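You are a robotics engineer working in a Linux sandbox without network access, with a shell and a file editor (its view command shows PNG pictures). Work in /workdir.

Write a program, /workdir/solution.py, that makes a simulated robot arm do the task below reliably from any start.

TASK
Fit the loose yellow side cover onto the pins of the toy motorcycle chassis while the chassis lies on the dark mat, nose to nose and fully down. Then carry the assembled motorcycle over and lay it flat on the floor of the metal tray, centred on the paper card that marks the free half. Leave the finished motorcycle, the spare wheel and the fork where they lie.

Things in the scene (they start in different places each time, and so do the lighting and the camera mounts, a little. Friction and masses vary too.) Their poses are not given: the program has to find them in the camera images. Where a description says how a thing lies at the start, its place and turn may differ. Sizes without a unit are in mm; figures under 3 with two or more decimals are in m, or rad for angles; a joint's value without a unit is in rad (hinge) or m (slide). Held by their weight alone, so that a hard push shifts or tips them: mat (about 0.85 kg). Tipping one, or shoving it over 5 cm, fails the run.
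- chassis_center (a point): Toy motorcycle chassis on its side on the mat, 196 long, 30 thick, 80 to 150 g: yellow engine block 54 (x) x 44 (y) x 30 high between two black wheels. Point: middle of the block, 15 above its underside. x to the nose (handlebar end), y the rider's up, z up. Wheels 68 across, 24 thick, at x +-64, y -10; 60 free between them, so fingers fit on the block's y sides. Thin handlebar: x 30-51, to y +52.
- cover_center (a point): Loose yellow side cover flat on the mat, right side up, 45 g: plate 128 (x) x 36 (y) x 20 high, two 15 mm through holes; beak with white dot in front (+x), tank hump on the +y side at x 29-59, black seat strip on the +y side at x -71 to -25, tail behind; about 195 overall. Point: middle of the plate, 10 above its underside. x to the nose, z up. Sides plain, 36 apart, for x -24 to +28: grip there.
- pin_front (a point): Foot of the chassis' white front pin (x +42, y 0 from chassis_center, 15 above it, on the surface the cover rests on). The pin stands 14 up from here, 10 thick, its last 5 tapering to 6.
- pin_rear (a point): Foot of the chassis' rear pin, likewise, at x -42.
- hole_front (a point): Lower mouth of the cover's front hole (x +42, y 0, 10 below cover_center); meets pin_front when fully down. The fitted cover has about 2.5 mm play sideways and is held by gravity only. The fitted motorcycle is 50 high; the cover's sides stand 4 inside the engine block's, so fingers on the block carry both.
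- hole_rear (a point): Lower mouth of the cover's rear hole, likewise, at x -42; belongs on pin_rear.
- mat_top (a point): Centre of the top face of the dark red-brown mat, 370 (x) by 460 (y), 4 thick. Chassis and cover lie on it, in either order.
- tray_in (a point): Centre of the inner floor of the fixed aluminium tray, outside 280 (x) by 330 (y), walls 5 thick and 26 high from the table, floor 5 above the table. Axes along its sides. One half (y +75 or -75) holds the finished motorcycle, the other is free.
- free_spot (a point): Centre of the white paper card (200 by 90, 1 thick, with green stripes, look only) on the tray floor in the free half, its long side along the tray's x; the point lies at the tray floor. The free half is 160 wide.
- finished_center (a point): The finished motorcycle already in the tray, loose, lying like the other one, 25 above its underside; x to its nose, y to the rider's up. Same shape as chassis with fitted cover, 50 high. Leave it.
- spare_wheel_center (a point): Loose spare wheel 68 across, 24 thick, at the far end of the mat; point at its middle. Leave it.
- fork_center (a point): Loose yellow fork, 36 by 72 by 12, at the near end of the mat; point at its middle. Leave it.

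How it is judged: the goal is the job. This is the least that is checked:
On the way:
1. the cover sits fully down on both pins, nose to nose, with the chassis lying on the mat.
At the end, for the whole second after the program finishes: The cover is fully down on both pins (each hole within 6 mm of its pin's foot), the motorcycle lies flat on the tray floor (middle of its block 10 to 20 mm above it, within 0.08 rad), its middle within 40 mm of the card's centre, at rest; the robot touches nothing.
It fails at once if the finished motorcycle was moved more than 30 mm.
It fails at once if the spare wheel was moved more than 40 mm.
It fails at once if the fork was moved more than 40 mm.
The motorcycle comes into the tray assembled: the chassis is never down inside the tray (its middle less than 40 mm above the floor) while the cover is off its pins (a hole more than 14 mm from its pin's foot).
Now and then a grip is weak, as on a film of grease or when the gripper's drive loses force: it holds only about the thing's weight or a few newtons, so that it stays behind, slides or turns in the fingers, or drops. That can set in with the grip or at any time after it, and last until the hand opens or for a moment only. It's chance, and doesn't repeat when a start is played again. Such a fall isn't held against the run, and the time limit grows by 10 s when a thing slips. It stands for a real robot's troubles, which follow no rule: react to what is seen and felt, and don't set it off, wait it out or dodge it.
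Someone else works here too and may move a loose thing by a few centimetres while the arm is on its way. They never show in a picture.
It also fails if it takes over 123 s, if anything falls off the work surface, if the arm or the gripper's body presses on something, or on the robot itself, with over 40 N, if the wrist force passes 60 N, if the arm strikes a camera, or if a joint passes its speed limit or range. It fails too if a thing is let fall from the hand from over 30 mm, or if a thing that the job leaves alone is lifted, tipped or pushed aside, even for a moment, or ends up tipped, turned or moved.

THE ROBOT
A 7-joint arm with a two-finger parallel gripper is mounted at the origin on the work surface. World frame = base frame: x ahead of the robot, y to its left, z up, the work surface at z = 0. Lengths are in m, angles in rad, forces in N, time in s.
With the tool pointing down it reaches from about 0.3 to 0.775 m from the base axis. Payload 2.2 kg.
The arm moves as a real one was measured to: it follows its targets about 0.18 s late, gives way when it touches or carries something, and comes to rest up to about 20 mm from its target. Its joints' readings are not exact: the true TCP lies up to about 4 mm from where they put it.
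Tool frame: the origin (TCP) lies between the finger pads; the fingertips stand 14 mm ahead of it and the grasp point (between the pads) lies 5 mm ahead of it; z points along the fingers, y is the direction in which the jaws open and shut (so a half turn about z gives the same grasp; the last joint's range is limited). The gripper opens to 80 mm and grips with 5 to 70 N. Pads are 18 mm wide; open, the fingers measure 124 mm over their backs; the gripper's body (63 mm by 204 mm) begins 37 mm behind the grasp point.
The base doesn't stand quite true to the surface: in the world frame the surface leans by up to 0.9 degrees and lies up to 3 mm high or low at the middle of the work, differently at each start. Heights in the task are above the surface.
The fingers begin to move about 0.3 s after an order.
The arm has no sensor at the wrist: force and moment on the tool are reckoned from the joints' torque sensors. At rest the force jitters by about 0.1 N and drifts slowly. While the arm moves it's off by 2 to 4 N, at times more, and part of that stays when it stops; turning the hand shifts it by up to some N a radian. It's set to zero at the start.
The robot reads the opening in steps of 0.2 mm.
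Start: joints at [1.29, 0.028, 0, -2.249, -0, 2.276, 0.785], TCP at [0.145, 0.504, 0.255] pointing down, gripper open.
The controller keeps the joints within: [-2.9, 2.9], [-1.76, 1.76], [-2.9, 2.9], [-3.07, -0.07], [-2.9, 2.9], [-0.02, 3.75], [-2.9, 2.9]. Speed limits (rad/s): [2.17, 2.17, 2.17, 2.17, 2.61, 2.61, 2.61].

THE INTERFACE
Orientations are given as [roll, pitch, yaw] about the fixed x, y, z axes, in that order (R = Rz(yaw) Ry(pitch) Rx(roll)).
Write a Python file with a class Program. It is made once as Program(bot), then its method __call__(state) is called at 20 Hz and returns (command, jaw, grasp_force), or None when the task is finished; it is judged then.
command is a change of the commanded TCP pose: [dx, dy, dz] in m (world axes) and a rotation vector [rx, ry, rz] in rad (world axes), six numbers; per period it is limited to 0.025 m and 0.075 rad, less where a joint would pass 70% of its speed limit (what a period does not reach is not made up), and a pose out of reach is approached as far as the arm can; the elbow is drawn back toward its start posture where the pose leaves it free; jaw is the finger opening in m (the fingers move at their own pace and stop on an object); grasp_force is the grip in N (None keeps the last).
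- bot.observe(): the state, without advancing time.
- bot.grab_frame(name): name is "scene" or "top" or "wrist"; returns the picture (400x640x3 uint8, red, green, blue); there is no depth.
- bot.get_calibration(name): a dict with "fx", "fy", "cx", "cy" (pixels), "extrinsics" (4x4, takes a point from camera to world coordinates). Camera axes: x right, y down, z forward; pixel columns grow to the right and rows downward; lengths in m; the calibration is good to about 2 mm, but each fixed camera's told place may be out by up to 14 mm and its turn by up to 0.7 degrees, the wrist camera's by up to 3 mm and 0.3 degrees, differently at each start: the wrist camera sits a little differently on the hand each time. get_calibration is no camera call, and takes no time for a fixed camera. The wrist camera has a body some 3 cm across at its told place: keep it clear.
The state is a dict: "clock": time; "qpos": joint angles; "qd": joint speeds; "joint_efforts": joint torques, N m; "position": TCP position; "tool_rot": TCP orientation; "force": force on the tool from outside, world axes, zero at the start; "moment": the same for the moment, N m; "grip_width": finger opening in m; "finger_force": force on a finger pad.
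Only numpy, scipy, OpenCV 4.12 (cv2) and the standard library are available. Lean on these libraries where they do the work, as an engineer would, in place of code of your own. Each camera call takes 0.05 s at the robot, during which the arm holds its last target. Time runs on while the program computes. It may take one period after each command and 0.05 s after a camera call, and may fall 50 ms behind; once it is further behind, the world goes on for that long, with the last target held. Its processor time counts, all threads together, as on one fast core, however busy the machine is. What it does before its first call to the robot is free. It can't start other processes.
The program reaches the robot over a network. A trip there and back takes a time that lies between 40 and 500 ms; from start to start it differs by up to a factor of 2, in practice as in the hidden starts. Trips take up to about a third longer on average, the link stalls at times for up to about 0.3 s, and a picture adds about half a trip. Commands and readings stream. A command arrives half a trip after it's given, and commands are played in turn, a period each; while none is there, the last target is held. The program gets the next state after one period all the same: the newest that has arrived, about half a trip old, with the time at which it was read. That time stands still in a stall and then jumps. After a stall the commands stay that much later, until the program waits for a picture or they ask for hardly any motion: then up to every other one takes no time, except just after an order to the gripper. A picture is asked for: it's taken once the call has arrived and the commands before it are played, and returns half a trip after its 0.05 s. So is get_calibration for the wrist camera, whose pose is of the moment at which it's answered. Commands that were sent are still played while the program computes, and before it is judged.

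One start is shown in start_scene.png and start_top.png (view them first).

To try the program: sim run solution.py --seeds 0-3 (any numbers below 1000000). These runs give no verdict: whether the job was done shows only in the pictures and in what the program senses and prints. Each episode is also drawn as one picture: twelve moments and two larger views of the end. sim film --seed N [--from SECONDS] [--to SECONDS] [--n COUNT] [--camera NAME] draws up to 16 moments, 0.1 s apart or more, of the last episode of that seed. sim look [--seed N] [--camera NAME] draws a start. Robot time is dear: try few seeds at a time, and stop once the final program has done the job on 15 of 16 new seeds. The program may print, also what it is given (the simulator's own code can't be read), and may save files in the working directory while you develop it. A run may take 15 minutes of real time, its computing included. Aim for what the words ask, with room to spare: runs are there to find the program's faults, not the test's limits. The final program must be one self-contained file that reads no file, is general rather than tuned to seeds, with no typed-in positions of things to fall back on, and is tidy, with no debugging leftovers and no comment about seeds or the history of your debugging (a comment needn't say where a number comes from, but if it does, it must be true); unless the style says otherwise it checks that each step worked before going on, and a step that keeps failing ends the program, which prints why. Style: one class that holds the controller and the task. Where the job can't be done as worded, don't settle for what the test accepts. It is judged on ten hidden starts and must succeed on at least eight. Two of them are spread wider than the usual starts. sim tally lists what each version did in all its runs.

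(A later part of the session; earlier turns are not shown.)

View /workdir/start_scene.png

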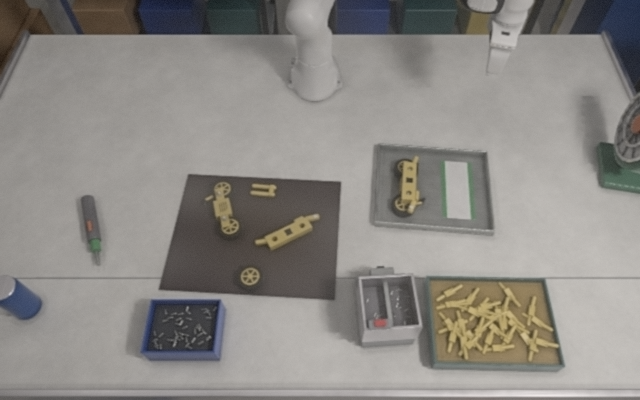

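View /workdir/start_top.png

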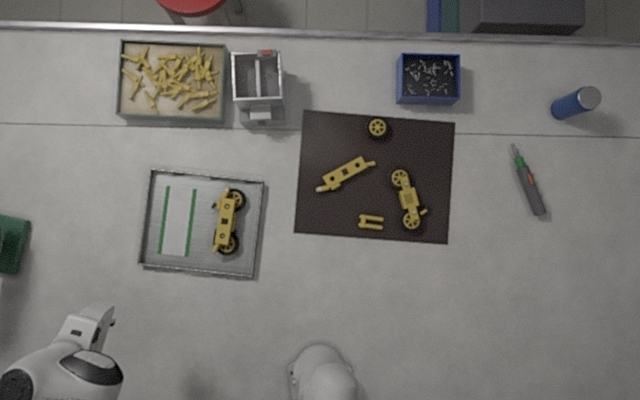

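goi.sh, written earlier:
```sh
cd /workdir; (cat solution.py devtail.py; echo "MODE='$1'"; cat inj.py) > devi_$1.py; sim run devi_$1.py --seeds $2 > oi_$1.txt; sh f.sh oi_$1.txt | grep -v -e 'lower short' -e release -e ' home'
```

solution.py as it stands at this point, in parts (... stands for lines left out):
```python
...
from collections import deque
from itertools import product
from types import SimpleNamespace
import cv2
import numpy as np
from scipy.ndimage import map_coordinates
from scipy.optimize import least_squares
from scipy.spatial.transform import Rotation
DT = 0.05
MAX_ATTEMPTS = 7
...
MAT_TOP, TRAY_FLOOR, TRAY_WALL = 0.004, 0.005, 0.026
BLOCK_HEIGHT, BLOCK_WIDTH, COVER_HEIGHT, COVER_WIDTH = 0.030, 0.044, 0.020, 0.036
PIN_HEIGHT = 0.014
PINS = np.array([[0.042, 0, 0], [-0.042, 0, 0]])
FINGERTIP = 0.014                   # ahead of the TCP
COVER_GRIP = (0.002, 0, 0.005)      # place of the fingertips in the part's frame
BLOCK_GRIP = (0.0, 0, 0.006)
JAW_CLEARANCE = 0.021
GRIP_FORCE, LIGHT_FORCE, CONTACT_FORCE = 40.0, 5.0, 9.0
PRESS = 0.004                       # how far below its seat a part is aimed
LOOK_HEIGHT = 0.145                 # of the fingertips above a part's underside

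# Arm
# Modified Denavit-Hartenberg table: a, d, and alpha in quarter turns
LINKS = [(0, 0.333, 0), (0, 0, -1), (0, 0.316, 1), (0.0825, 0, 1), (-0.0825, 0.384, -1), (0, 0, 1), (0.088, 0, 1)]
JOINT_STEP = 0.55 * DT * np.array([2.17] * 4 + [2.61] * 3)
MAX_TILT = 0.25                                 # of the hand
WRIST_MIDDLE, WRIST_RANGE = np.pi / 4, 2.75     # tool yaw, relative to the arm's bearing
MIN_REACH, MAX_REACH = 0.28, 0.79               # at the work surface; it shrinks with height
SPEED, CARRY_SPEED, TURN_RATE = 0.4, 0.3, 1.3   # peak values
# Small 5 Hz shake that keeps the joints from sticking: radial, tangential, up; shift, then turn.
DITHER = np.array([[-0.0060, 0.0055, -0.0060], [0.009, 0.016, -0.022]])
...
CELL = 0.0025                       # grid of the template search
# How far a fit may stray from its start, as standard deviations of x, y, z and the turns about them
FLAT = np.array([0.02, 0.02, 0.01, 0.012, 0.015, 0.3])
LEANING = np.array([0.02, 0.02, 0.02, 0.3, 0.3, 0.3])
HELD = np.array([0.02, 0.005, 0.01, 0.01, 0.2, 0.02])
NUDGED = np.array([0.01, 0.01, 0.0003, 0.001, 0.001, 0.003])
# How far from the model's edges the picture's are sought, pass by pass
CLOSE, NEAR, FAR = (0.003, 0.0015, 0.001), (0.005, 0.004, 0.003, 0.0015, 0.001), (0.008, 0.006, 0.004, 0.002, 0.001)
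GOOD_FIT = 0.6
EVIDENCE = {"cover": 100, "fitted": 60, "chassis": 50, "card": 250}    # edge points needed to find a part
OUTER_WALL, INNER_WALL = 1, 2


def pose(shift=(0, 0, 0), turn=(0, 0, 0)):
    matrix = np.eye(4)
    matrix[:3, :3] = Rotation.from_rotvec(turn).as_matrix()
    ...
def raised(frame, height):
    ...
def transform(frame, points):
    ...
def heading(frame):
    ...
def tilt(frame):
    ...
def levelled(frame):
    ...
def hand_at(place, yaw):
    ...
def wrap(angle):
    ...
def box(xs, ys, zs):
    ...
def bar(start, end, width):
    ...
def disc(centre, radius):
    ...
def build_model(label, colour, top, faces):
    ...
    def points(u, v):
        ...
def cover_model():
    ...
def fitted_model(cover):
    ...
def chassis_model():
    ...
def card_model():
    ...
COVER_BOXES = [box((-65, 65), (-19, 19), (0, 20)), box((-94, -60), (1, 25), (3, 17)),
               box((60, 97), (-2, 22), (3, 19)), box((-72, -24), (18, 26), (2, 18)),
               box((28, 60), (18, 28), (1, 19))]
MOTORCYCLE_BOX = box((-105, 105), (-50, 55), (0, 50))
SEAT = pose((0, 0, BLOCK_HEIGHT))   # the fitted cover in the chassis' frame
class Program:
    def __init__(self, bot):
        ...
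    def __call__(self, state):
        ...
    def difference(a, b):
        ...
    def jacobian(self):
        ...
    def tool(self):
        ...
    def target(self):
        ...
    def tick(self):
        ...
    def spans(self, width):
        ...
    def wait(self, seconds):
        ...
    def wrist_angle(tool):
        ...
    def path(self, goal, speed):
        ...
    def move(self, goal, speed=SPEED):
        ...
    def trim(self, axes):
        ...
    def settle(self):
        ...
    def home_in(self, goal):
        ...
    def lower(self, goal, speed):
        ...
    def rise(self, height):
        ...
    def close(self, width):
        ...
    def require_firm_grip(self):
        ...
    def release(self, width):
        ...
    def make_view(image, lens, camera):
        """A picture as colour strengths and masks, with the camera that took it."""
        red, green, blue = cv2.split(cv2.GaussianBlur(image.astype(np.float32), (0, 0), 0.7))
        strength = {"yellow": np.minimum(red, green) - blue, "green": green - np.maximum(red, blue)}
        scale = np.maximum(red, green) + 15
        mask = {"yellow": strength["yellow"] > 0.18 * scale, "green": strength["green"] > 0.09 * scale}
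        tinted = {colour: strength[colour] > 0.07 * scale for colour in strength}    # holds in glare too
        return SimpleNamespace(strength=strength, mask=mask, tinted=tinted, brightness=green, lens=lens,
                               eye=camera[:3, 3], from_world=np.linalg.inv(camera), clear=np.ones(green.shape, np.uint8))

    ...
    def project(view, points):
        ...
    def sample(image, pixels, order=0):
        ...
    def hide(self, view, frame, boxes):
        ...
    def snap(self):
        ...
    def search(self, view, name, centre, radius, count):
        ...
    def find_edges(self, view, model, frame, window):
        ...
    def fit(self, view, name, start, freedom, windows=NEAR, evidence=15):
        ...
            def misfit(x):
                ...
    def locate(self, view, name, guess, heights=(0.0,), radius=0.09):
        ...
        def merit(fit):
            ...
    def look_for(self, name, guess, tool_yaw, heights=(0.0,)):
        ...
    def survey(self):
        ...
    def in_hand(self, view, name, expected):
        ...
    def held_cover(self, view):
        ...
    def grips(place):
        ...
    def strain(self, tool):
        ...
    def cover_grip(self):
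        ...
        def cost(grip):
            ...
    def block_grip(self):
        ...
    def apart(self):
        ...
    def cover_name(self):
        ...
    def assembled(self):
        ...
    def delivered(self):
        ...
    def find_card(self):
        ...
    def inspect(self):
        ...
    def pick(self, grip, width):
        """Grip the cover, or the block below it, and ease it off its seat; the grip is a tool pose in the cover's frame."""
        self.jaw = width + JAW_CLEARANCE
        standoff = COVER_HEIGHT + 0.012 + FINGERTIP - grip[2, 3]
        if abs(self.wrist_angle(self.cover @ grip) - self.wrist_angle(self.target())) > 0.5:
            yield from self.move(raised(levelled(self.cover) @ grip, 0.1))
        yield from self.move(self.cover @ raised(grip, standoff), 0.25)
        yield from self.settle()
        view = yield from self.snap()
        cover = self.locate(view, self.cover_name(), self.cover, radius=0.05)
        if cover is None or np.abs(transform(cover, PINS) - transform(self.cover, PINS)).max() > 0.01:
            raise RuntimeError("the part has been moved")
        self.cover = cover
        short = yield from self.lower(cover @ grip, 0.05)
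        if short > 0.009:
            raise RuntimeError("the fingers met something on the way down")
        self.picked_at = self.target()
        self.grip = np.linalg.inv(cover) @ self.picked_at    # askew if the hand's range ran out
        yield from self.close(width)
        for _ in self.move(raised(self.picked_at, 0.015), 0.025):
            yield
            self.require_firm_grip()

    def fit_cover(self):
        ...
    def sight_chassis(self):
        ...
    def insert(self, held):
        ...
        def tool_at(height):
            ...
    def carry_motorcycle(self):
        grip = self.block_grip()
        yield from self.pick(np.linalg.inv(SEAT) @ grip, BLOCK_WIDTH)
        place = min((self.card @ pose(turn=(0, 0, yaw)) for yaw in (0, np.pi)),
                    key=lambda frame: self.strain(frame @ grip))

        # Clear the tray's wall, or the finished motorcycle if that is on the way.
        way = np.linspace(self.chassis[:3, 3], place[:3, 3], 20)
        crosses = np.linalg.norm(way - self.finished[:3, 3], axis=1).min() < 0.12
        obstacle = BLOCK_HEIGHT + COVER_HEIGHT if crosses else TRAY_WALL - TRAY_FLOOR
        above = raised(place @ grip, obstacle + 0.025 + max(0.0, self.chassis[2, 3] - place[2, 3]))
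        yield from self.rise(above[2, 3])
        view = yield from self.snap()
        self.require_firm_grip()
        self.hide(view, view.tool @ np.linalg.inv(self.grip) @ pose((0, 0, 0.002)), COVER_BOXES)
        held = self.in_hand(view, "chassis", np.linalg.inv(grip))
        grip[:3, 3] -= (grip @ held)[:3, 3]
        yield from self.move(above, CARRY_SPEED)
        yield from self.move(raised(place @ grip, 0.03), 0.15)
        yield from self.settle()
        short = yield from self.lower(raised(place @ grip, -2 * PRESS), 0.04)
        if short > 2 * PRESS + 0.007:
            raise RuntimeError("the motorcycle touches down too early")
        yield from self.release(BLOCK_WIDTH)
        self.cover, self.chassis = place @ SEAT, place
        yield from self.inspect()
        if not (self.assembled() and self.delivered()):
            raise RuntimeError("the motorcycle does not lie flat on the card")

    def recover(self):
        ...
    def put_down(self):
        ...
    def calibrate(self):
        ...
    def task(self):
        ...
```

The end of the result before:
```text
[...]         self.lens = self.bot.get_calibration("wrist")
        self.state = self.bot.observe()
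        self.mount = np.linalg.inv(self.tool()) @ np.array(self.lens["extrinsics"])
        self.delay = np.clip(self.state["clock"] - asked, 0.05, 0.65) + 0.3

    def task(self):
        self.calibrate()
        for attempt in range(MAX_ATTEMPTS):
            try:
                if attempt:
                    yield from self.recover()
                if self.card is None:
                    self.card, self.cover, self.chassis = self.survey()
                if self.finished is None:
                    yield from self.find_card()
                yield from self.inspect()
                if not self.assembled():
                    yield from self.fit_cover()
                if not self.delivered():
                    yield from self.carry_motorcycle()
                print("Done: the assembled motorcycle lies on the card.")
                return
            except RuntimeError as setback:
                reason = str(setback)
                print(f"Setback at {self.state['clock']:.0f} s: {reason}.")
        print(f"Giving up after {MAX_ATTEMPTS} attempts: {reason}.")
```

```bash
cd /workdir; python3 - <<'E'
s=open('solution.py').read()
def R(a,b):
    global s
    assert a in s,a
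    s=s.replace(a,b)
R('"fitted": 60, "chassis": 50','"fitted": 58, "chassis": 45')
R('''"""Grip the cover, or the block below it, and ease it off its seat; the grip is a tool pose in the cover's frame."""''','''"""Grip the cover or the block below it (grip: tool pose in the cover's frame), and ease it up."""''')
R("CLOSE, NEAR, FAR = (0.003, 0.0015, 0.001), (0.005, 0.004, 0.003, 0.0015, 0.001), (0.008, 0.006, 0.004, 0.002, 0.001)","CLOSE = (0.003, 0.0015, 0.001)\nNEAR = (0.005, 0.004, *CLOSE)\nFAR = (0.008, 0.006, 0.004, *CLOSE)")
R("(0.0825, 0, 1), (-0.0825","(0.0825, 0, 1),\n         (-0.0825")
R("# Arm\n# Modified Denavit-Hartenberg table: a, d, and alpha in quarter turns","# Arm. LINKS is its modified Denavit-Hartenberg table: a, d, and alpha in quarter turns.")
open('solution.py','w').write(s)
E
awk 'length>118{print FILENAME": "FNR": "length}' solution.py; sh goi.sh over 16; sh goi.sh lift 21; sh goi.sh wall 22-23
```

```text
solution.py: 409: 121
seed 16: ran (55.61 s, 2.22 s of it while the program computed)
  peaks (forces smoothed over 0.04 s; joint_speed as a share of its limit): {'wrist_N': 3.59, 'joint_speed': 0.5}
  printed:
    3.9  pic 1 locate card [ 422.4  166.8    7.9    9.5    6.7 3024.8] q 1.00 cpu 0.14
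    6.9  pic 2 locate cover [ 483.9 -194.4    9.5   -3.5   17.9 1355.4] q 0.90 cpu 0.12
    10.4  pic 3 locate cover [ 484.5 -191.4    9.9   -1.6    9.3 1363.2] q 0.90 cpu 0.10
    16.7  pic 4 held fitted [-0.4 -0.7 -2.1 -3.2 -8.9  0.1] q 0.78
    16.7  pic 4 locate chassis [ 543.8 -381.7   10.6   -4.4   10.3 1941.6] q 0.95 cpu 0.14
    18.0 INJECT over
    18.5  pic 5 held fitted [-0.6 -0.7 -2.  -1.7 -0.3 -1.5] q 0.73
    18.5  pic 5 fit chassis [ 543.8 -382.4   10.5   -4.4   10.2 1940.2] q 1.00
    Setback at 19 s: the part slipped out of the grip.
    21.5  pic 6 locate fitted [ 543.1 -384.2   40.8   -1.3   19.1 1887. ] q 0.88 cpu 0.22
    21.5  pic 6 fit chassis [ 543.2 -384.8    8.4   -0.4    6.5 1941.6] q 1.00
    21.5 assembled True [ 0.4 -2.4  1.9  0.5  2.2  2.9]
    24.2  pic 7 locate fitted [ 544.5 -382.6   41.3   -0.9   17.5 1886.1] q 0.88 cpu 0.09
    30.1 in hand q 0
    Setback at 30 s: the part has slid or turned in the fingers.
    35.6  pic 9 locate fitted [ 541.1 -382.7   42.2   -1.     2.6 1888.2] q 0.83 cpu 0.24
    35.6  pic 9 fit chassis [ 541.1 -383.3    8.5   -1.1   -0.5 1941.5] q 1.00
    35.6 assembled True [ 0.5 -2.4  3.5  0.6  2.1  3.8]
    38.4  pic 10 locate fitted [ 542.3 -381.2   41.4   -0.1    8.2 1887.9] q 0.84 cpu 0.11
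    44.3  pic 11 held chassis [-2.7 -4.8 -8.4  1.5 65.9 16.4] q 1.00
    53.9  pic 12 locate fitted [ 417.4  158.3   39.3   -1.5    9.6 3023. ] q 0.91 cpu 0.22
    53.9  pic 12 fit chassis [ 417.3  157.5    6.3   -1.4   -4.1 3068.8] q 1.00
    53.9 assembled True [ 0.1 -2.8  2.4  0.2  1.1  3.5]
    53.9 delivered True [  4.    9.8  -1.6 -11.2 -10.4  44.1]
    Done: the assembled motorcycle lies on the card.
    tag 1164 delay 0.56
1 run
seed 21: ran (61.16 s, 2.05 s of it while the program computed)
  peaks (forces smoothed over 0.04 s; joint_speed as a share of its limit): {'wrist_N': 6.9, 'joint_speed': 0.47}
  printed:
    4.0  pic 1 locate card [ 442.9  410.     3.8    7.2    2.9 3049.7] q 1.00 cpu 0.14
    7.5  pic 2 locate cover [ 533.5 -194.3    8.1    1.5   -0.  3120.5] q 0.94 cpu 0.13
    11.2  pic 3 locate cover [ 533.3 -192.4    7.1    7.    -6.6 3122.7] q 0.89 cpu 0.11
    15.0 INJECT lift
    Setback at 16 s: the part slipped out of the grip.
    19.4  pic 4 locate cover [ 542.8 -198.6   10.4    0.8   13.  3051.3] q 0.94 cpu 0.23
    22.3  pic 5 locate cover [ 542.6 -195.4    7.2    8.1   -8.5 3058.9] q 0.89 cpu 0.11
    29.3  pic 6 held fitted [ -1.2  -0.2  -1.   -4.9 -23.6   2. ] q 0.92
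    29.3  pic 6 locate chassis [ 519.1  -23.8    5.2  -10.9   -0.  2128.4] q 0.96 cpu 0.14
    31.1  pic 7 held fitted [ -1.2  -0.1  -1.   -2.6 -20.4   0.6] q 0.85
    31.1  pic 7 fit chassis [ 520.   -24.5    5.3  -10.9    0.  2129.9] q 1.00
    40.1  pic 8 locate fitted [ 518.5  -28.3   37.3   -1.9    4.9 2124.9] q 0.92 cpu 0.24
    40.1  pic 8 fit chassis [ 518.7  -27.     3.5   -1.    -6.5 2131.8] q 1.00
    40.1 assembled True [-0.8  0.6  3.4 -0.8  1.2  4.3]
    43.0  pic 9 locate fitted [ 518.8  -26.3   36.8    0.6    6.5 2122.8] q 0.90 cpu 0.11
    49.2  pic 10 held chassis [ 1.8 -2.  -8.3  0.8 31.2  0.3] q 0.88
    59.4  pic 11 locate fitted [ 445.6  403.1   35.7    1.2   17.6 3051.4] q 0.94 cpu 0.22
    59.4  pic 11 fit chassis [ 443.7  403.7    3.2    3.2   -3.8 3055.9] q 1.00
    59.4 assembled True [-1.8  0.4  1.6 -1.8  0.8  3.4]
    59.4 delivered True [-1.4  6.2 -0.6 -4.  -6.6  6.3]
    Done: the assembled motorcycle lies on the card.
    tag 2730 delay 0.62
1 run
seed 22: ran (61.43 s, 2.11 s of it while the program computed)
  peaks (forces smoothed over 0.04 s; joint_speed as a share of its limit): {'wrist_N': 7.37, 'joint_speed': 0.41}
  printed:
    3.6  pic 1 locate card [499.6 454.2   0.6  -5.5  -9.8   5.7] q 1.00 cpu 0.13
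    7.6  pic 2 locate cover [ 537.  -259.2    6.4    2.8  -13.3  553.1] q 0.89 cpu 0.12
    11.1  pic 3 locate cover [ 536.7 -257.5    2.8   -0.8   -4.7  549.4] q 0.87 cpu 0.12
    18.3  pic 4 held fitted [ 0.3 -0.2  0.1  0.8 25.9 -1.5] q 0.89
    18.3  pic 4 locate chassis [ 512.9  -91.8    0.2   28.    21.3 2123.6] q 0.89 cpu 0.14
    20.0  pic 5 held fitted [ 0.3 -0.2  0.2  0.8 29.5  3.3] q 0.80
    20.0  pic 5 fit chassis [ 512.1  -91.8    0.2   28.1   21.2 2127.1] q 1.00
    28.6  pic 6 locate fitted [ 511.8  -93.9   31.8    0.5    9.1 2119.5] q 0.86 cpu 0.25
    28.6  pic 6 fit chassis [ 511.7  -92.7   -0.2    2.4   17.6 2126.1] q 0.99
    28.6 assembled True [-1.6  0.4  2.3 -1.6  0.9  1.5]
    31.3  pic 7 locate fitted [ 512.7  -91.7   33.     0.3   10.1 2128.5] q 0.77 cpu 0.11
    37.2  pic 8 held chassis [  2.5  -0.3  -6.7   1.4 -31.7   2.3] q 0.93
    39.0 INJECT wall
    Setback at 40 s: the part slipped out of the grip.
    41.7  pic 9 locate fitted [  506.5   382.2    30.      2.2    -0.  -3031.2] q 0.98 cpu 0.22
    41.7  pic 9 fit chassis [  507.1   383.6    -1.1     8.7    16.9 -3041.1] q 0.99
    41.7 assembled True [0.2 2.  1.8 0.2 1.2 0.4]
    45.2  pic 10 locate fitted [  504.3   384.4    31.1     3.1   -11.8 -3027.1] q 0.81 cpu 0.11
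    51.2  pic 11 held chassis [ -0.5  -0.2  -5.5   0.4 -20.5  -6.9] q 0.88
    59.7  pic 12 locate fitted [  499.7   449.7    30.9     4.8    -8.8 -3132.3] q 0.98 cpu 0.24
    59.7  pic 12 fit chassis [ 501.   450.9   -0.7    3.8    9.5 3134.1] q 0.99
    59.7 assembled True [1.  2.  2.4 1.1 0.6 0.9]
    59.7 delivered True [   1.4   -3.3   -1.3   -1.6   -0.4 3128.4]
    Done: the assembled motorcycle lies on the card.
    tag 8233 delay 0.58
seed 23: ran (57.28 s, 2.13 s of it while the program computed)
  peaks (forces smoothed over 0.04 s; joint_speed as a share of its limit): {'wrist_N': 9.32, 'joint_speed': 0.47}
  printed:
    3.7  pic 1 locate card [  562.1   334.3     5.9    12.1     0.9 -3072.5] q 1.00 cpu 0.13
    6.5  pic 2 locate cover [ 465.7 -120.1   13.1    5.9  -29.6 -826.8] q 0.88 cpu 0.12
    10.0  pic 3 locate cover [ 466.1 -116.3   10.6    1.1  -17.6 -824.3] q 0.88 cpu 0.11
    16.6  pic 4 held fitted [ 0.2 -0.1 -1.4 -1.1  9.5 -7.5] q 0.92
    16.6  pic 4 locate chassis [ 480.7 -267.1   11.3    1.1   19.2  372.4] q 0.88 cpu 0.15
    18.3  pic 5 held fitted [ 0.2 -0.1 -1.4 -0.5 13.9 -6.1] q 0.86
    18.3  pic 5 fit chassis [ 482.2 -267.    10.9    1.3   19.5  376.5] q 1.00
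    26.1  pic 6 locate fitted [ 481.4 -270.6   42.3   -1.8    9.   371.9] q 0.87 cpu 0.25
    26.1  pic 6 fit chassis [ 481.4 -269.    10.6   -1.9   16.4  374.1] q 1.00
    26.1 assembled True [-1.1 -1.6  1.9 -1.1 -1.4  1.3]
    28.7  pic 7 locate fitted [ 483.1 -268.5   41.8   -2.5   -7.2  366.4] q 0.85 cpu 0.12
    34.3  pic 8 held chassis [  1.8  -0.   -6.4   1.1 -28.9   1.2] q 0.88
    36.3 INJECT wall
    Setback at 37 s: the part slipped out of the grip.
    39.1  pic 9 locate fitted [550.4 298.4  37.   -3.1  -2.3 115.5] q 0.88 cpu 0.21
    39.1  pic 9 fit chassis [549.7 298.2   5.4  -9.9   1.2 109.8] q 1.00
    39.1 assembled True [ 0.7  0.   1.8  0.7 -0.4  1.5]
    43.1  pic 10 locate fitted [548.5 300.9  39.6  -1.9  -0.5 109. ] q 0.80 cpu 0.10
    48.7  pic 11 held chassis [  1.    0.2  -5.4   0.6 -49.3   1.9] q 0.91
    55.5  pic 12 locate fitted [561.8 331.8  38.3  -1.6   2.2  69.4] q 0.90 cpu 0.24
    55.5  pic 12 fit chassis [561.4 330.9   6.5  -2.6   3.7  61.5] q 1.00
    55.5 assembled True [0.3 1.1 1.8 0.3 0.5 1.7]
    55.5 delivered True [   0.9    3.3    0.6    9.5    4.7 3134.1]
    Done: the assembled motorcycle lies on the card.
    tag 4533 delay 0.50
2 run
```

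```bash
cd /workdir; python3 - <<'E'
s=open('solution.py').read()
def R(a,b):
    global s
    assert a in s,a
    s=s.replace(a,b)
R('''        yield from self.pick(np.linalg.inv(SEAT) @ grip, BLOCK_WIDTH)
''','''        seat = levelled(np.linalg.inv(self.chassis) @ self.cover)    # the cover has play on its pins
        seat[2, 3] = BLOCK_HEIGHT
        yield from self.pick(np.linalg.inv(seat) @ grip, BLOCK_WIDTH)
''')
R("= place @ SEAT, place","= place @ seat, place")
R('''        return SimpleNamespace(strength=strength, mask=mask, tinted=tinted, brightness=green, lens=lens,
                               eye=camera[:3, 3], from_world=np.linalg.inv(camera), clear=np.ones(green.shape, np.uint8))''','''        return SimpleNamespace(strength=strength, mask=mask, tinted=tinted, brightness=green,
                               clear=np.ones(green.shape, np.uint8), lens=lens, eye=camera[:3, 3],
                               from_world=np.linalg.inv(camera))''')
open('solution.py','w').write(s)
E
sed -n 295,560p solution.py; sim run solution.py --seeds 100-107
```

```text
        bearing, radius = np.arctan2(end[1], end[0]), np.hypot(end[0], end[1])
        end[:2] *= np.clip(radius, MIN_REACH, MAX_REACH - 0.25 * end[2]) / radius
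        end[3:5] = np.clip((wrap(end[3] - np.pi), end[4]), -MAX_TILT, MAX_TILT) + (np.pi, 0)
        end[5] = bearing + WRIST_MIDDLE + np.clip(self.wrist_angle(goal), -WRIST_RANGE, WRIST_RANGE)
        start = self.reference.copy()
        change = end - start
        wrist_turn = change[5] - bearing + np.arctan2(start[1], start[0])
        seconds = 1.5 * max(np.linalg.norm(change[:3]) / speed, np.linalg.norm(change[3:]) / TURN_RATE,
                            abs(wrist_turn) / TURN_RATE)
        seconds = max(seconds, min(0.7, 2.5 * np.sqrt(np.linalg.norm(change[:3]))), 0.2)
        share = np.linspace(0, 1, int(seconds / DT) + 2)[1:, None]
        return start + change * share ** 2 * (3 - 2 * share)

    def move(self, goal, speed=SPEED):
        self.dithering = False
        for self.reference in self.path(goal, speed):
            yield from self.tick()

    def trim(self, axes):
        """Let one period pass and integrate the tracking error, which is returned, into the bias."""
        clock, previous = self.state["clock"], np.mean(self.errors, axis=0)
        yield from self.tick()
        error = np.mean(self.errors, axis=0)
        if self.state["clock"] > clock and np.linalg.norm((error - previous)[:3]) < 0.001:
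            self.bias += error * axes * DT / (1.9 * self.delay)
        return error

    def settle(self):
        """Bring the tool to within a few mm of its target."""
        self.dithering = True
        yield from self.wait(self.delay + 0.1)
        for _ in range(int(3.5 / DT)):
            error = yield from self.trim(np.ones(6))
            if np.linalg.norm(error[:3]) < 0.003 and np.linalg.norm(error[3:]) < 0.025:
                return
        if np.linalg.norm(error[:3]) > 0.007:
            raise RuntimeError("the arm does not get to its target")

    def home_in(self, goal):
        """Creep down to a pose and arrive exactly in line with it.

        The joints' friction pulls the tool aside whenever it starts to descend, so the sideways
        error is trimmed while it keeps descending, not beforehand.
        """
        self.dithering = True
        top = goal @ pose((0, 0, goal[2, 3] - self.reference[2]))
        self.reference = self.path(top, SPEED)[-1]
        step = goal[:3, 2] * (top[2, 3] - goal[2, 3]) * DT / (1.6 + 3 * self.delay)
        for count in range(int(9 / DT)):
            arriving = self.state["position"][2] + step[2] * self.delay / DT < goal[2, 3]
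            if not arriving:
                self.reference[:3] += step
            error = yield from self.trim(np.array([1, 1, 0, 1, 1, 1]) * (count * DT > self.delay))
            if arriving and np.linalg.norm(error[:2]) + PINS[0, 0] * abs(error[5]) < 0.0014:
                return
        raise RuntimeError("the arm does not come into line")

    def lower(self, goal, speed):
        """Go down to a pose, stopping at a contact; returns how far above it the tool came to rest."""
        unloaded = np.mean(self.lifts)
        path = self.path(goal, speed)
        for count, self.reference in enumerate([*path, *[path[-1]] * int((self.delay + 0.2) / DT)]):
            self.dithering = count < len(path) or self.jaw > 0
            yield from self.tick()
            if np.mean(self.lifts) - unloaded > CONTACT_FORCE:
                ease = np.array([0, 0, max(0.0, self.state["position"][2] - 0.002 - self.reference[2])])
                yield from self.move(pose(ease) @ self.target())
                break
        self.dithering = False
        return self.state["position"][2] - goal[2, 3]

    def rise(self, height):
        """Go straight up until the TCP is at least this high."""
        if height > self.reference[2] + 0.002:
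            yield from self.move(raised(self.target(), height - self.reference[2]), 0.25)

    def close(self, width):
        self.jaw, self.force = 0.0, GRIP_FORCE
        widths = deque(maxlen=4)
        deadline = self.state["clock"] + self.delay + 1.5
        while self.state["clock"] < deadline:
            yield from self.tick()
            widths.append(self.state["grip_width"])
            if len(widths) == 4 and np.ptp(widths) < 0.0005 and self.state["finger_force"] > GRIP_FORCE / 2:
                break
        if not self.spans(width):
            raise RuntimeError(f"the fingers closed to {1000 * self.state['grip_width']:.0f} mm")
        self.require_firm_grip()
        self.held_width = width

    def require_firm_grip(self):
        if self.state["finger_force"] < GRIP_FORCE / 2:
            raise RuntimeError("the grip is weak")

    def release(self, width):
        self.held_width, self.dithering = None, False
        self.jaw, self.force = width + JAW_CLEARANCE, GRIP_FORCE
        deadline = self.state["clock"] + self.delay + 2.5
        while self.state["grip_width"] < width + 0.6 * JAW_CLEARANCE:
            if self.state["clock"] > deadline:
                raise RuntimeError("the fingers do not open")
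            yield from self.tick()

    # ---------------------------------------------------------------- vision

    @staticmethod
    def make_view(image, lens, camera):
        """A picture as colour strengths and masks, with the camera that took it."""
        red, green, blue = cv2.split(cv2.GaussianBlur(image.astype(np.float32), (0, 0), 0.7))
        strength = {"yellow": np.minimum(red, green) - blue, "green": green - np.maximum(red, blue)}
        scale = np.maximum(red, green) + 15
        mask = {"yellow": strength["yellow"] > 0.18 * scale, "green": strength["green"] > 0.09 * scale}
        tinted = {colour: strength[colour] > 0.07 * scale for colour in strength}    # holds in glare too
        return SimpleNamespace(strength=strength, mask=mask, tinted=tinted, brightness=green,
                               clear=np.ones(green.shape, np.uint8), lens=lens, eye=camera[:3, 3],
                               from_world=np.linalg.inv(camera))

    @staticmethod
    def project(view, points):
        local, lens = transform(view.from_world, points), view.lens
        depth = np.maximum(local[..., 2:], 0.01)
        return local[..., :2] / depth * (lens["fx"], lens["fy"]) + (lens["cx"], lens["cy"])

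    @staticmethod
    def sample(image, pixels, order=0):
        return map_coordinates(image, [pixels[..., 1], pixels[..., 0]], output=np.float32, order=order)

    def hide(self, view, frame, boxes):
        """Leave out of a view what these boxes cover."""
        for corners in boxes:
            pixels = self.project(view, transform(frame, corners))
            cv2.fillConvexPoly(view.clear, cv2.convexHull(np.round(pixels).astype(np.int32)), 0)

    def snap(self):
        """Let the arm come to rest and take a wrist picture."""
        yield from self.wait(0.3 if self.dithering else 0.45)
        self.dithering = False
        while self.amplitude > 0:
            yield from self.tick()
        image = self.bot.grab_frame("wrist")
        self.state = self.bot.observe()
        view = self.make_view(image, self.lens, self.tool() @ self.mount)
        view.tool = self.tool()
        gap = 500 * self.state["grip_width"]
        fingers = [np.vstack([box((-11, 11), (side * (gap - 1), side * (gap + 14)), (15,)),
                              box((-16, 16), (side * (gap - 1), side * (gap + 34)), (-35,))]) for side in (1, -1)]
        self.hide(view, view.tool, fingers)
        return view

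    def search(self, view, name, centre, radius, count):
        """The best (score, flat pose) matches of a part around a point of its underside's plane."""
        model = self.models[name]
        reach = int(radius / CELL)
        half = reach + len(model.templates[0][1]) // 2
        x, y = np.meshgrid(*[np.arange(-half, half + 1) * CELL] * 2)
        pixels = self.project(view, np.dstack([x, y, np.full_like(x, model.top)]) + centre)
        strength = view.strength[model.colour]
        share = view.mask[model.colour] * strength / np.maximum(cv2.dilate(strength, np.ones((7, 7))), 1)
        signed = self.sample((2 * share - 1) * view.clear, pixels, 1)
        found = []
        for angle, template in model.templates:
            _, score, _, spot = cv2.minMaxLoc(cv2.matchTemplate(signed, template, cv2.TM_CCORR))
            found.append((score, pose(centre + np.r_[(np.array(spot) - reach) * CELL, 0], (0, 0, angle))))
        peaks = [here for i, here in enumerate(found)
                 if here[0] >= max(found[i - 1][0], found[(i + 1) % len(found)][0])]
        return sorted(peaks, key=lambda peak: -peak[0])[:count]

    def find_edges(self, view, model, frame, window):
        """Where the colour falls off near each visible edge point of a model."""
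        points, normals = transform(frame, model.edges), model.normals @ frame[:3, :3].T
        pixels = self.project(view, points)
        along = self.project(view, points + 0.001 * np.cross(normals, frame[:3, 2])) - pixels
        across = self.project(view, points + 0.001 * normals) - pixels
        outward = along[:, ::-1] * (1, -1) / np.linalg.norm(along, axis=1, keepdims=True)
        outward *= np.sign(np.sum(outward * across, axis=1, keepdims=True))
        span = max(2.5, 1000 * window * np.median(np.linalg.norm(along, axis=1)))
        steps = np.linspace(-span - 1, span + 1, 31)
        probes = pixels[:, None] + steps[:, None] * outward[:, None]
        visible = self.sample(view.clear, probes).min(axis=1) > 0
        profile = self.sample(view.strength[model.colour], probes, 1)
        fall = -np.gradient(profile, steps, axis=1)
        best = 1 + np.argmax((fall * np.exp(-0.5 * (steps / span) ** 2))[:, 1:-1], axis=1)
        before, peak, after = (fall[np.arange(len(best)), best + i] for i in (-1, 0, 1))
        nudge = np.clip(0.5 * (after - before) / np.maximum(2 * peak - before - after, 1e-3), -1, 1)
        offset = steps[best] + nudge * (steps[1] - steps[0])
        found = visible & (peak > max(2.0, 0.07 * np.percentile(profile[:, 0], 90)))
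        merged = (model.walls == OUTER_WALL) & (self.sample(view.mask[model.colour], probes[:, -1]) > 0)
        wall_shows = (model.walls > 0) & (np.sum(normals * (view.eye - points), axis=1) > 0)
        return SimpleNamespace(expected=visible & ~merged, found=found, hits=found & (np.abs(offset) < 0.6 * span),
                               outward=outward,
                               pixels=pixels + offset[:, None] * outward, weight=np.where(wall_shows, 0.3, 1.0))

    def fit(self, view, name, start, freedom, windows=NEAR, evidence=15):
        """Pull a model's edges onto the picture; returns the pose and the share of it that agrees.

        The share is taken of at least `evidence` edge points, so that a sliver can't pass for the part.
        """
        model, change, frame = self.models[name], np.zeros(6), start
        for window in windows:
            seen = self.find_edges(view, model, frame, window)
            use = seen.found
            if use.sum() < 12:
                return frame, 0.0

            def misfit(x):
                pixels = self.project(view, transform(start @ pose(x[:3], x[3:]), model.edges[use]))
                gaps = np.sum((pixels - seen.pixels[use]) * seen.outward[use], axis=1) * seen.weight[use]
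                scale = 500 * window
                return np.r_[np.sign(gaps) * scale * np.sqrt(np.log1p((gaps / scale) ** 2)), x / freedom]

            change = least_squares(misfit, change, x_scale=freedom, max_nfev=8, ftol=1e-3).x
            frame = start @ pose(change[:3], change[3:])
        seen = self.find_edges(view, model, frame, 0.001)
        edge_share = seen.weight[seen.hits].sum() / max(seen.weight[seen.expected | seen.hits].sum(), evidence)
        pixels = self.project(view, transform(frame, model.body))
        clear, coloured = (self.sample(layer, pixels) > 0 for layer in (view.clear, view.tinted[model.colour]))
        body_share = (coloured & clear).sum() / max(clear.sum(), 1)
        limb_misses = (clear & model.limbs & ~coloured).sum() / max((clear & model.limbs).sum(), 15)
        return frame, edge_share * body_share * (1 - 0.5 * limb_misses)

    def locate(self, view, name, guess, heights=(0.0,), radius=0.09):
        """Find a part near a guess, lying flat or leaning on something; None if it isn't there."""
        starts = [guess] + [start for height in heights
                            for _, start in self.search(view, name, guess[:3, 3] + (0, 0, height), radius, 3)]
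        fits = [self.fit(view, name, start, FLAT, NEAR, EVIDENCE[name]) for start in starts]

        def merit(fit):
            """The plate looks the same both ways round, so in doubt its nose is taken to be where it was."""
            return fit[1] + 0.1 * (fit[0][:3, 0] @ guess[:3, 0] > 0)

        frame, quality = max(fits, key=merit)
        if quality < 0.75 and name != "card":
            fits = [self.fit(view, name, start, LEANING, FAR, EVIDENCE[name]) for start in [frame, *starts]]
            leaning = max(fits, key=merit)[0]
            fits += [self.fit(view, name, leaning @ pose(turn=turn), LEANING, FAR, EVIDENCE[name])
                     for turn in ((0, 0, np.pi), (0.4, 0, 0), (-0.4, 0, 0), (0, 0.25, 0), (0, -0.25, 0))]
            frame, quality = max([(frame, quality + 0.08), *fits], key=merit)
        return frame if quality > GOOD_FIT and tilt(frame) < 0.7 else None

    def look_for(self, name, guess, tool_yaw, heights=(0.0,)):
        """Look at a part from above, from higher up if need be; returns its pose and the view."""
        for height, radius in ((LOOK_HEIGHT, 0.09), (2 * LOOK_HEIGHT, 0.2)):
            yield from self.move(hand_at(guess[:3, 3] + (0, 0, height), tool_yaw))
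            view = yield from self.snap()
            self.hide(view, self.finished, [MOTORCYCLE_BOX])
            if name == "chassis":
                self.hide(view, self.cover, COVER_BOXES)
            frame = self.locate(view, name, guess, heights, radius)
            if frame is not None:
                return frame, view
        raise RuntimeError(f"the {self.models[name].label} is not to be seen right side up")

    def survey(self):
        """Rough poses of the card, the cover and the chassis from the top camera."""
        lens = self.bot.get_calibration("top")
        view = self.make_view(self.bot.grab_frame("top"), lens, np.array(lens["extrinsics"]))
        _, card = self.search(view, "card", np.array([0.35, 0, TRAY_FLOOR]), 0.6, 1)[0]
        self.hide(view, card, [box((-150, 150), (-200, 200), (0, 50))])
        bench = np.zeros_like(view.clear)
        corners = self.project(view, box((200, 800), (-700, 700), (0,)))
        cv2.fillConvexPoly(bench, cv2.convexHull(corners.astype(np.int32)), 1)
        dark = (view.brightness < 0.65 * np.median(view.brightness[bench > 0])) | view.mask["yellow"]
        dark = cv2.morphologyEx(dark * bench * view.clear, cv2.MORPH_OPEN, np.ones((9, 9), np.uint8))
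        blobs = cv2.findContours(dark, cv2.RETR_EXTERNAL, cv2.CHAIN_APPROX_SIMPLE)[0]
        if not blobs:
            raise RuntimeError("the mat is not to be seen")
seed 100: ran (64.67 s, 2.0 s of it while the program computed)
  peaks (forces smoothed over 0.04 s; joint_speed as a share of its limit): {'wrist_N': 7.18, 'joint_speed': 0.46}
  printed:
    Setback at 37 s: the part has slid or turned in the fingers.
    Done: the assembled motorcycle lies on the card.
seed 101: ran (44.72 s, 1.6 s of it while the program computed)
  peaks (forces smoothed over 0.04 s; joint_speed as a share of its limit): {'wrist_N': 7.54, 'joint_speed': 0.48}
  printed:
    Done: the assembled motorcycle lies on the card.
seed 102: ran (49.87 s, 1.67 s of it while the program computed)
  peaks (forces smoothed over 0.04 s; joint_speed as a share of its limit): {'wrist_N': 8.12, 'joint_speed': 0.46}
  printed:
    Done: the assembled motorcycle lies on the card.
seed 103: ran (61.68 s, 2.03 s of it while the program computed)
  peaks (forces smoothed over 0.04 s; joint_speed as a share of its limit): {'wrist_N': 3.43, 'joint_speed': 0.46}
  printed:
    Setback at 15 s: the grip is weak.
    Done: the assembled motorcycle lies on the card.
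seed 104: ran (49.98 s, 2.07 s of it while the program computed)
  peaks (forces smoothed over 0.04 s; joint_speed as a share of its limit): {'wrist_N': 7.46, 'joint_speed': 0.45}
  printed:
    Done: the assembled motorcycle lies on the card.
seed 105: ran (50.03 s, 1.62 s of it while the program computed)
  peaks (forces smoothed over 0.04 s; joint_speed as a share of its limit): {'wrist_N': 8.35, 'joint_speed': 0.51}
  printed:
    Done: the assembled motorcycle lies on the card.
seed 106: ran (45.83 s, 1.59 s of it while the program computed)
  peaks (forces smoothed over 0.04 s; joint_speed as a share of its limit): {'wrist_N': 5.31, 'joint_speed': 0.28}
  printed:
    Done: the assembled motorcycle lies on the card.
seed 107: ran (49.55 s, 1.68 s of it while the program computed)
  peaks (forces smoothed over 0.04 s; joint_speed as a share of its limit): {'wrist_N': 8.45, 'joint_speed': 0.49}
  printed:
    Done: the assembled motorcycle lies on the card.
seed 100 drawn, picture: /workdir/pics/film_44_100.png
seed 101 drawn, picture: /workdir/pics/film_44_101.png
seed 102 drawn, picture: /workdir/pics/film_44_102.png
seed 103 drawn, picture: /workdir/pics/film_44_103.png
seed 104 drawn, picture: /workdir/pics/film_44_104.png
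seed 105 drawn, picture: /workdir/pics/film_44_105.png
seed 106 drawn, picture: /workdir/pics/film_44_106.png
seed 107 drawn, picture: /workdir/pics/film_44_107.png
8 run
```

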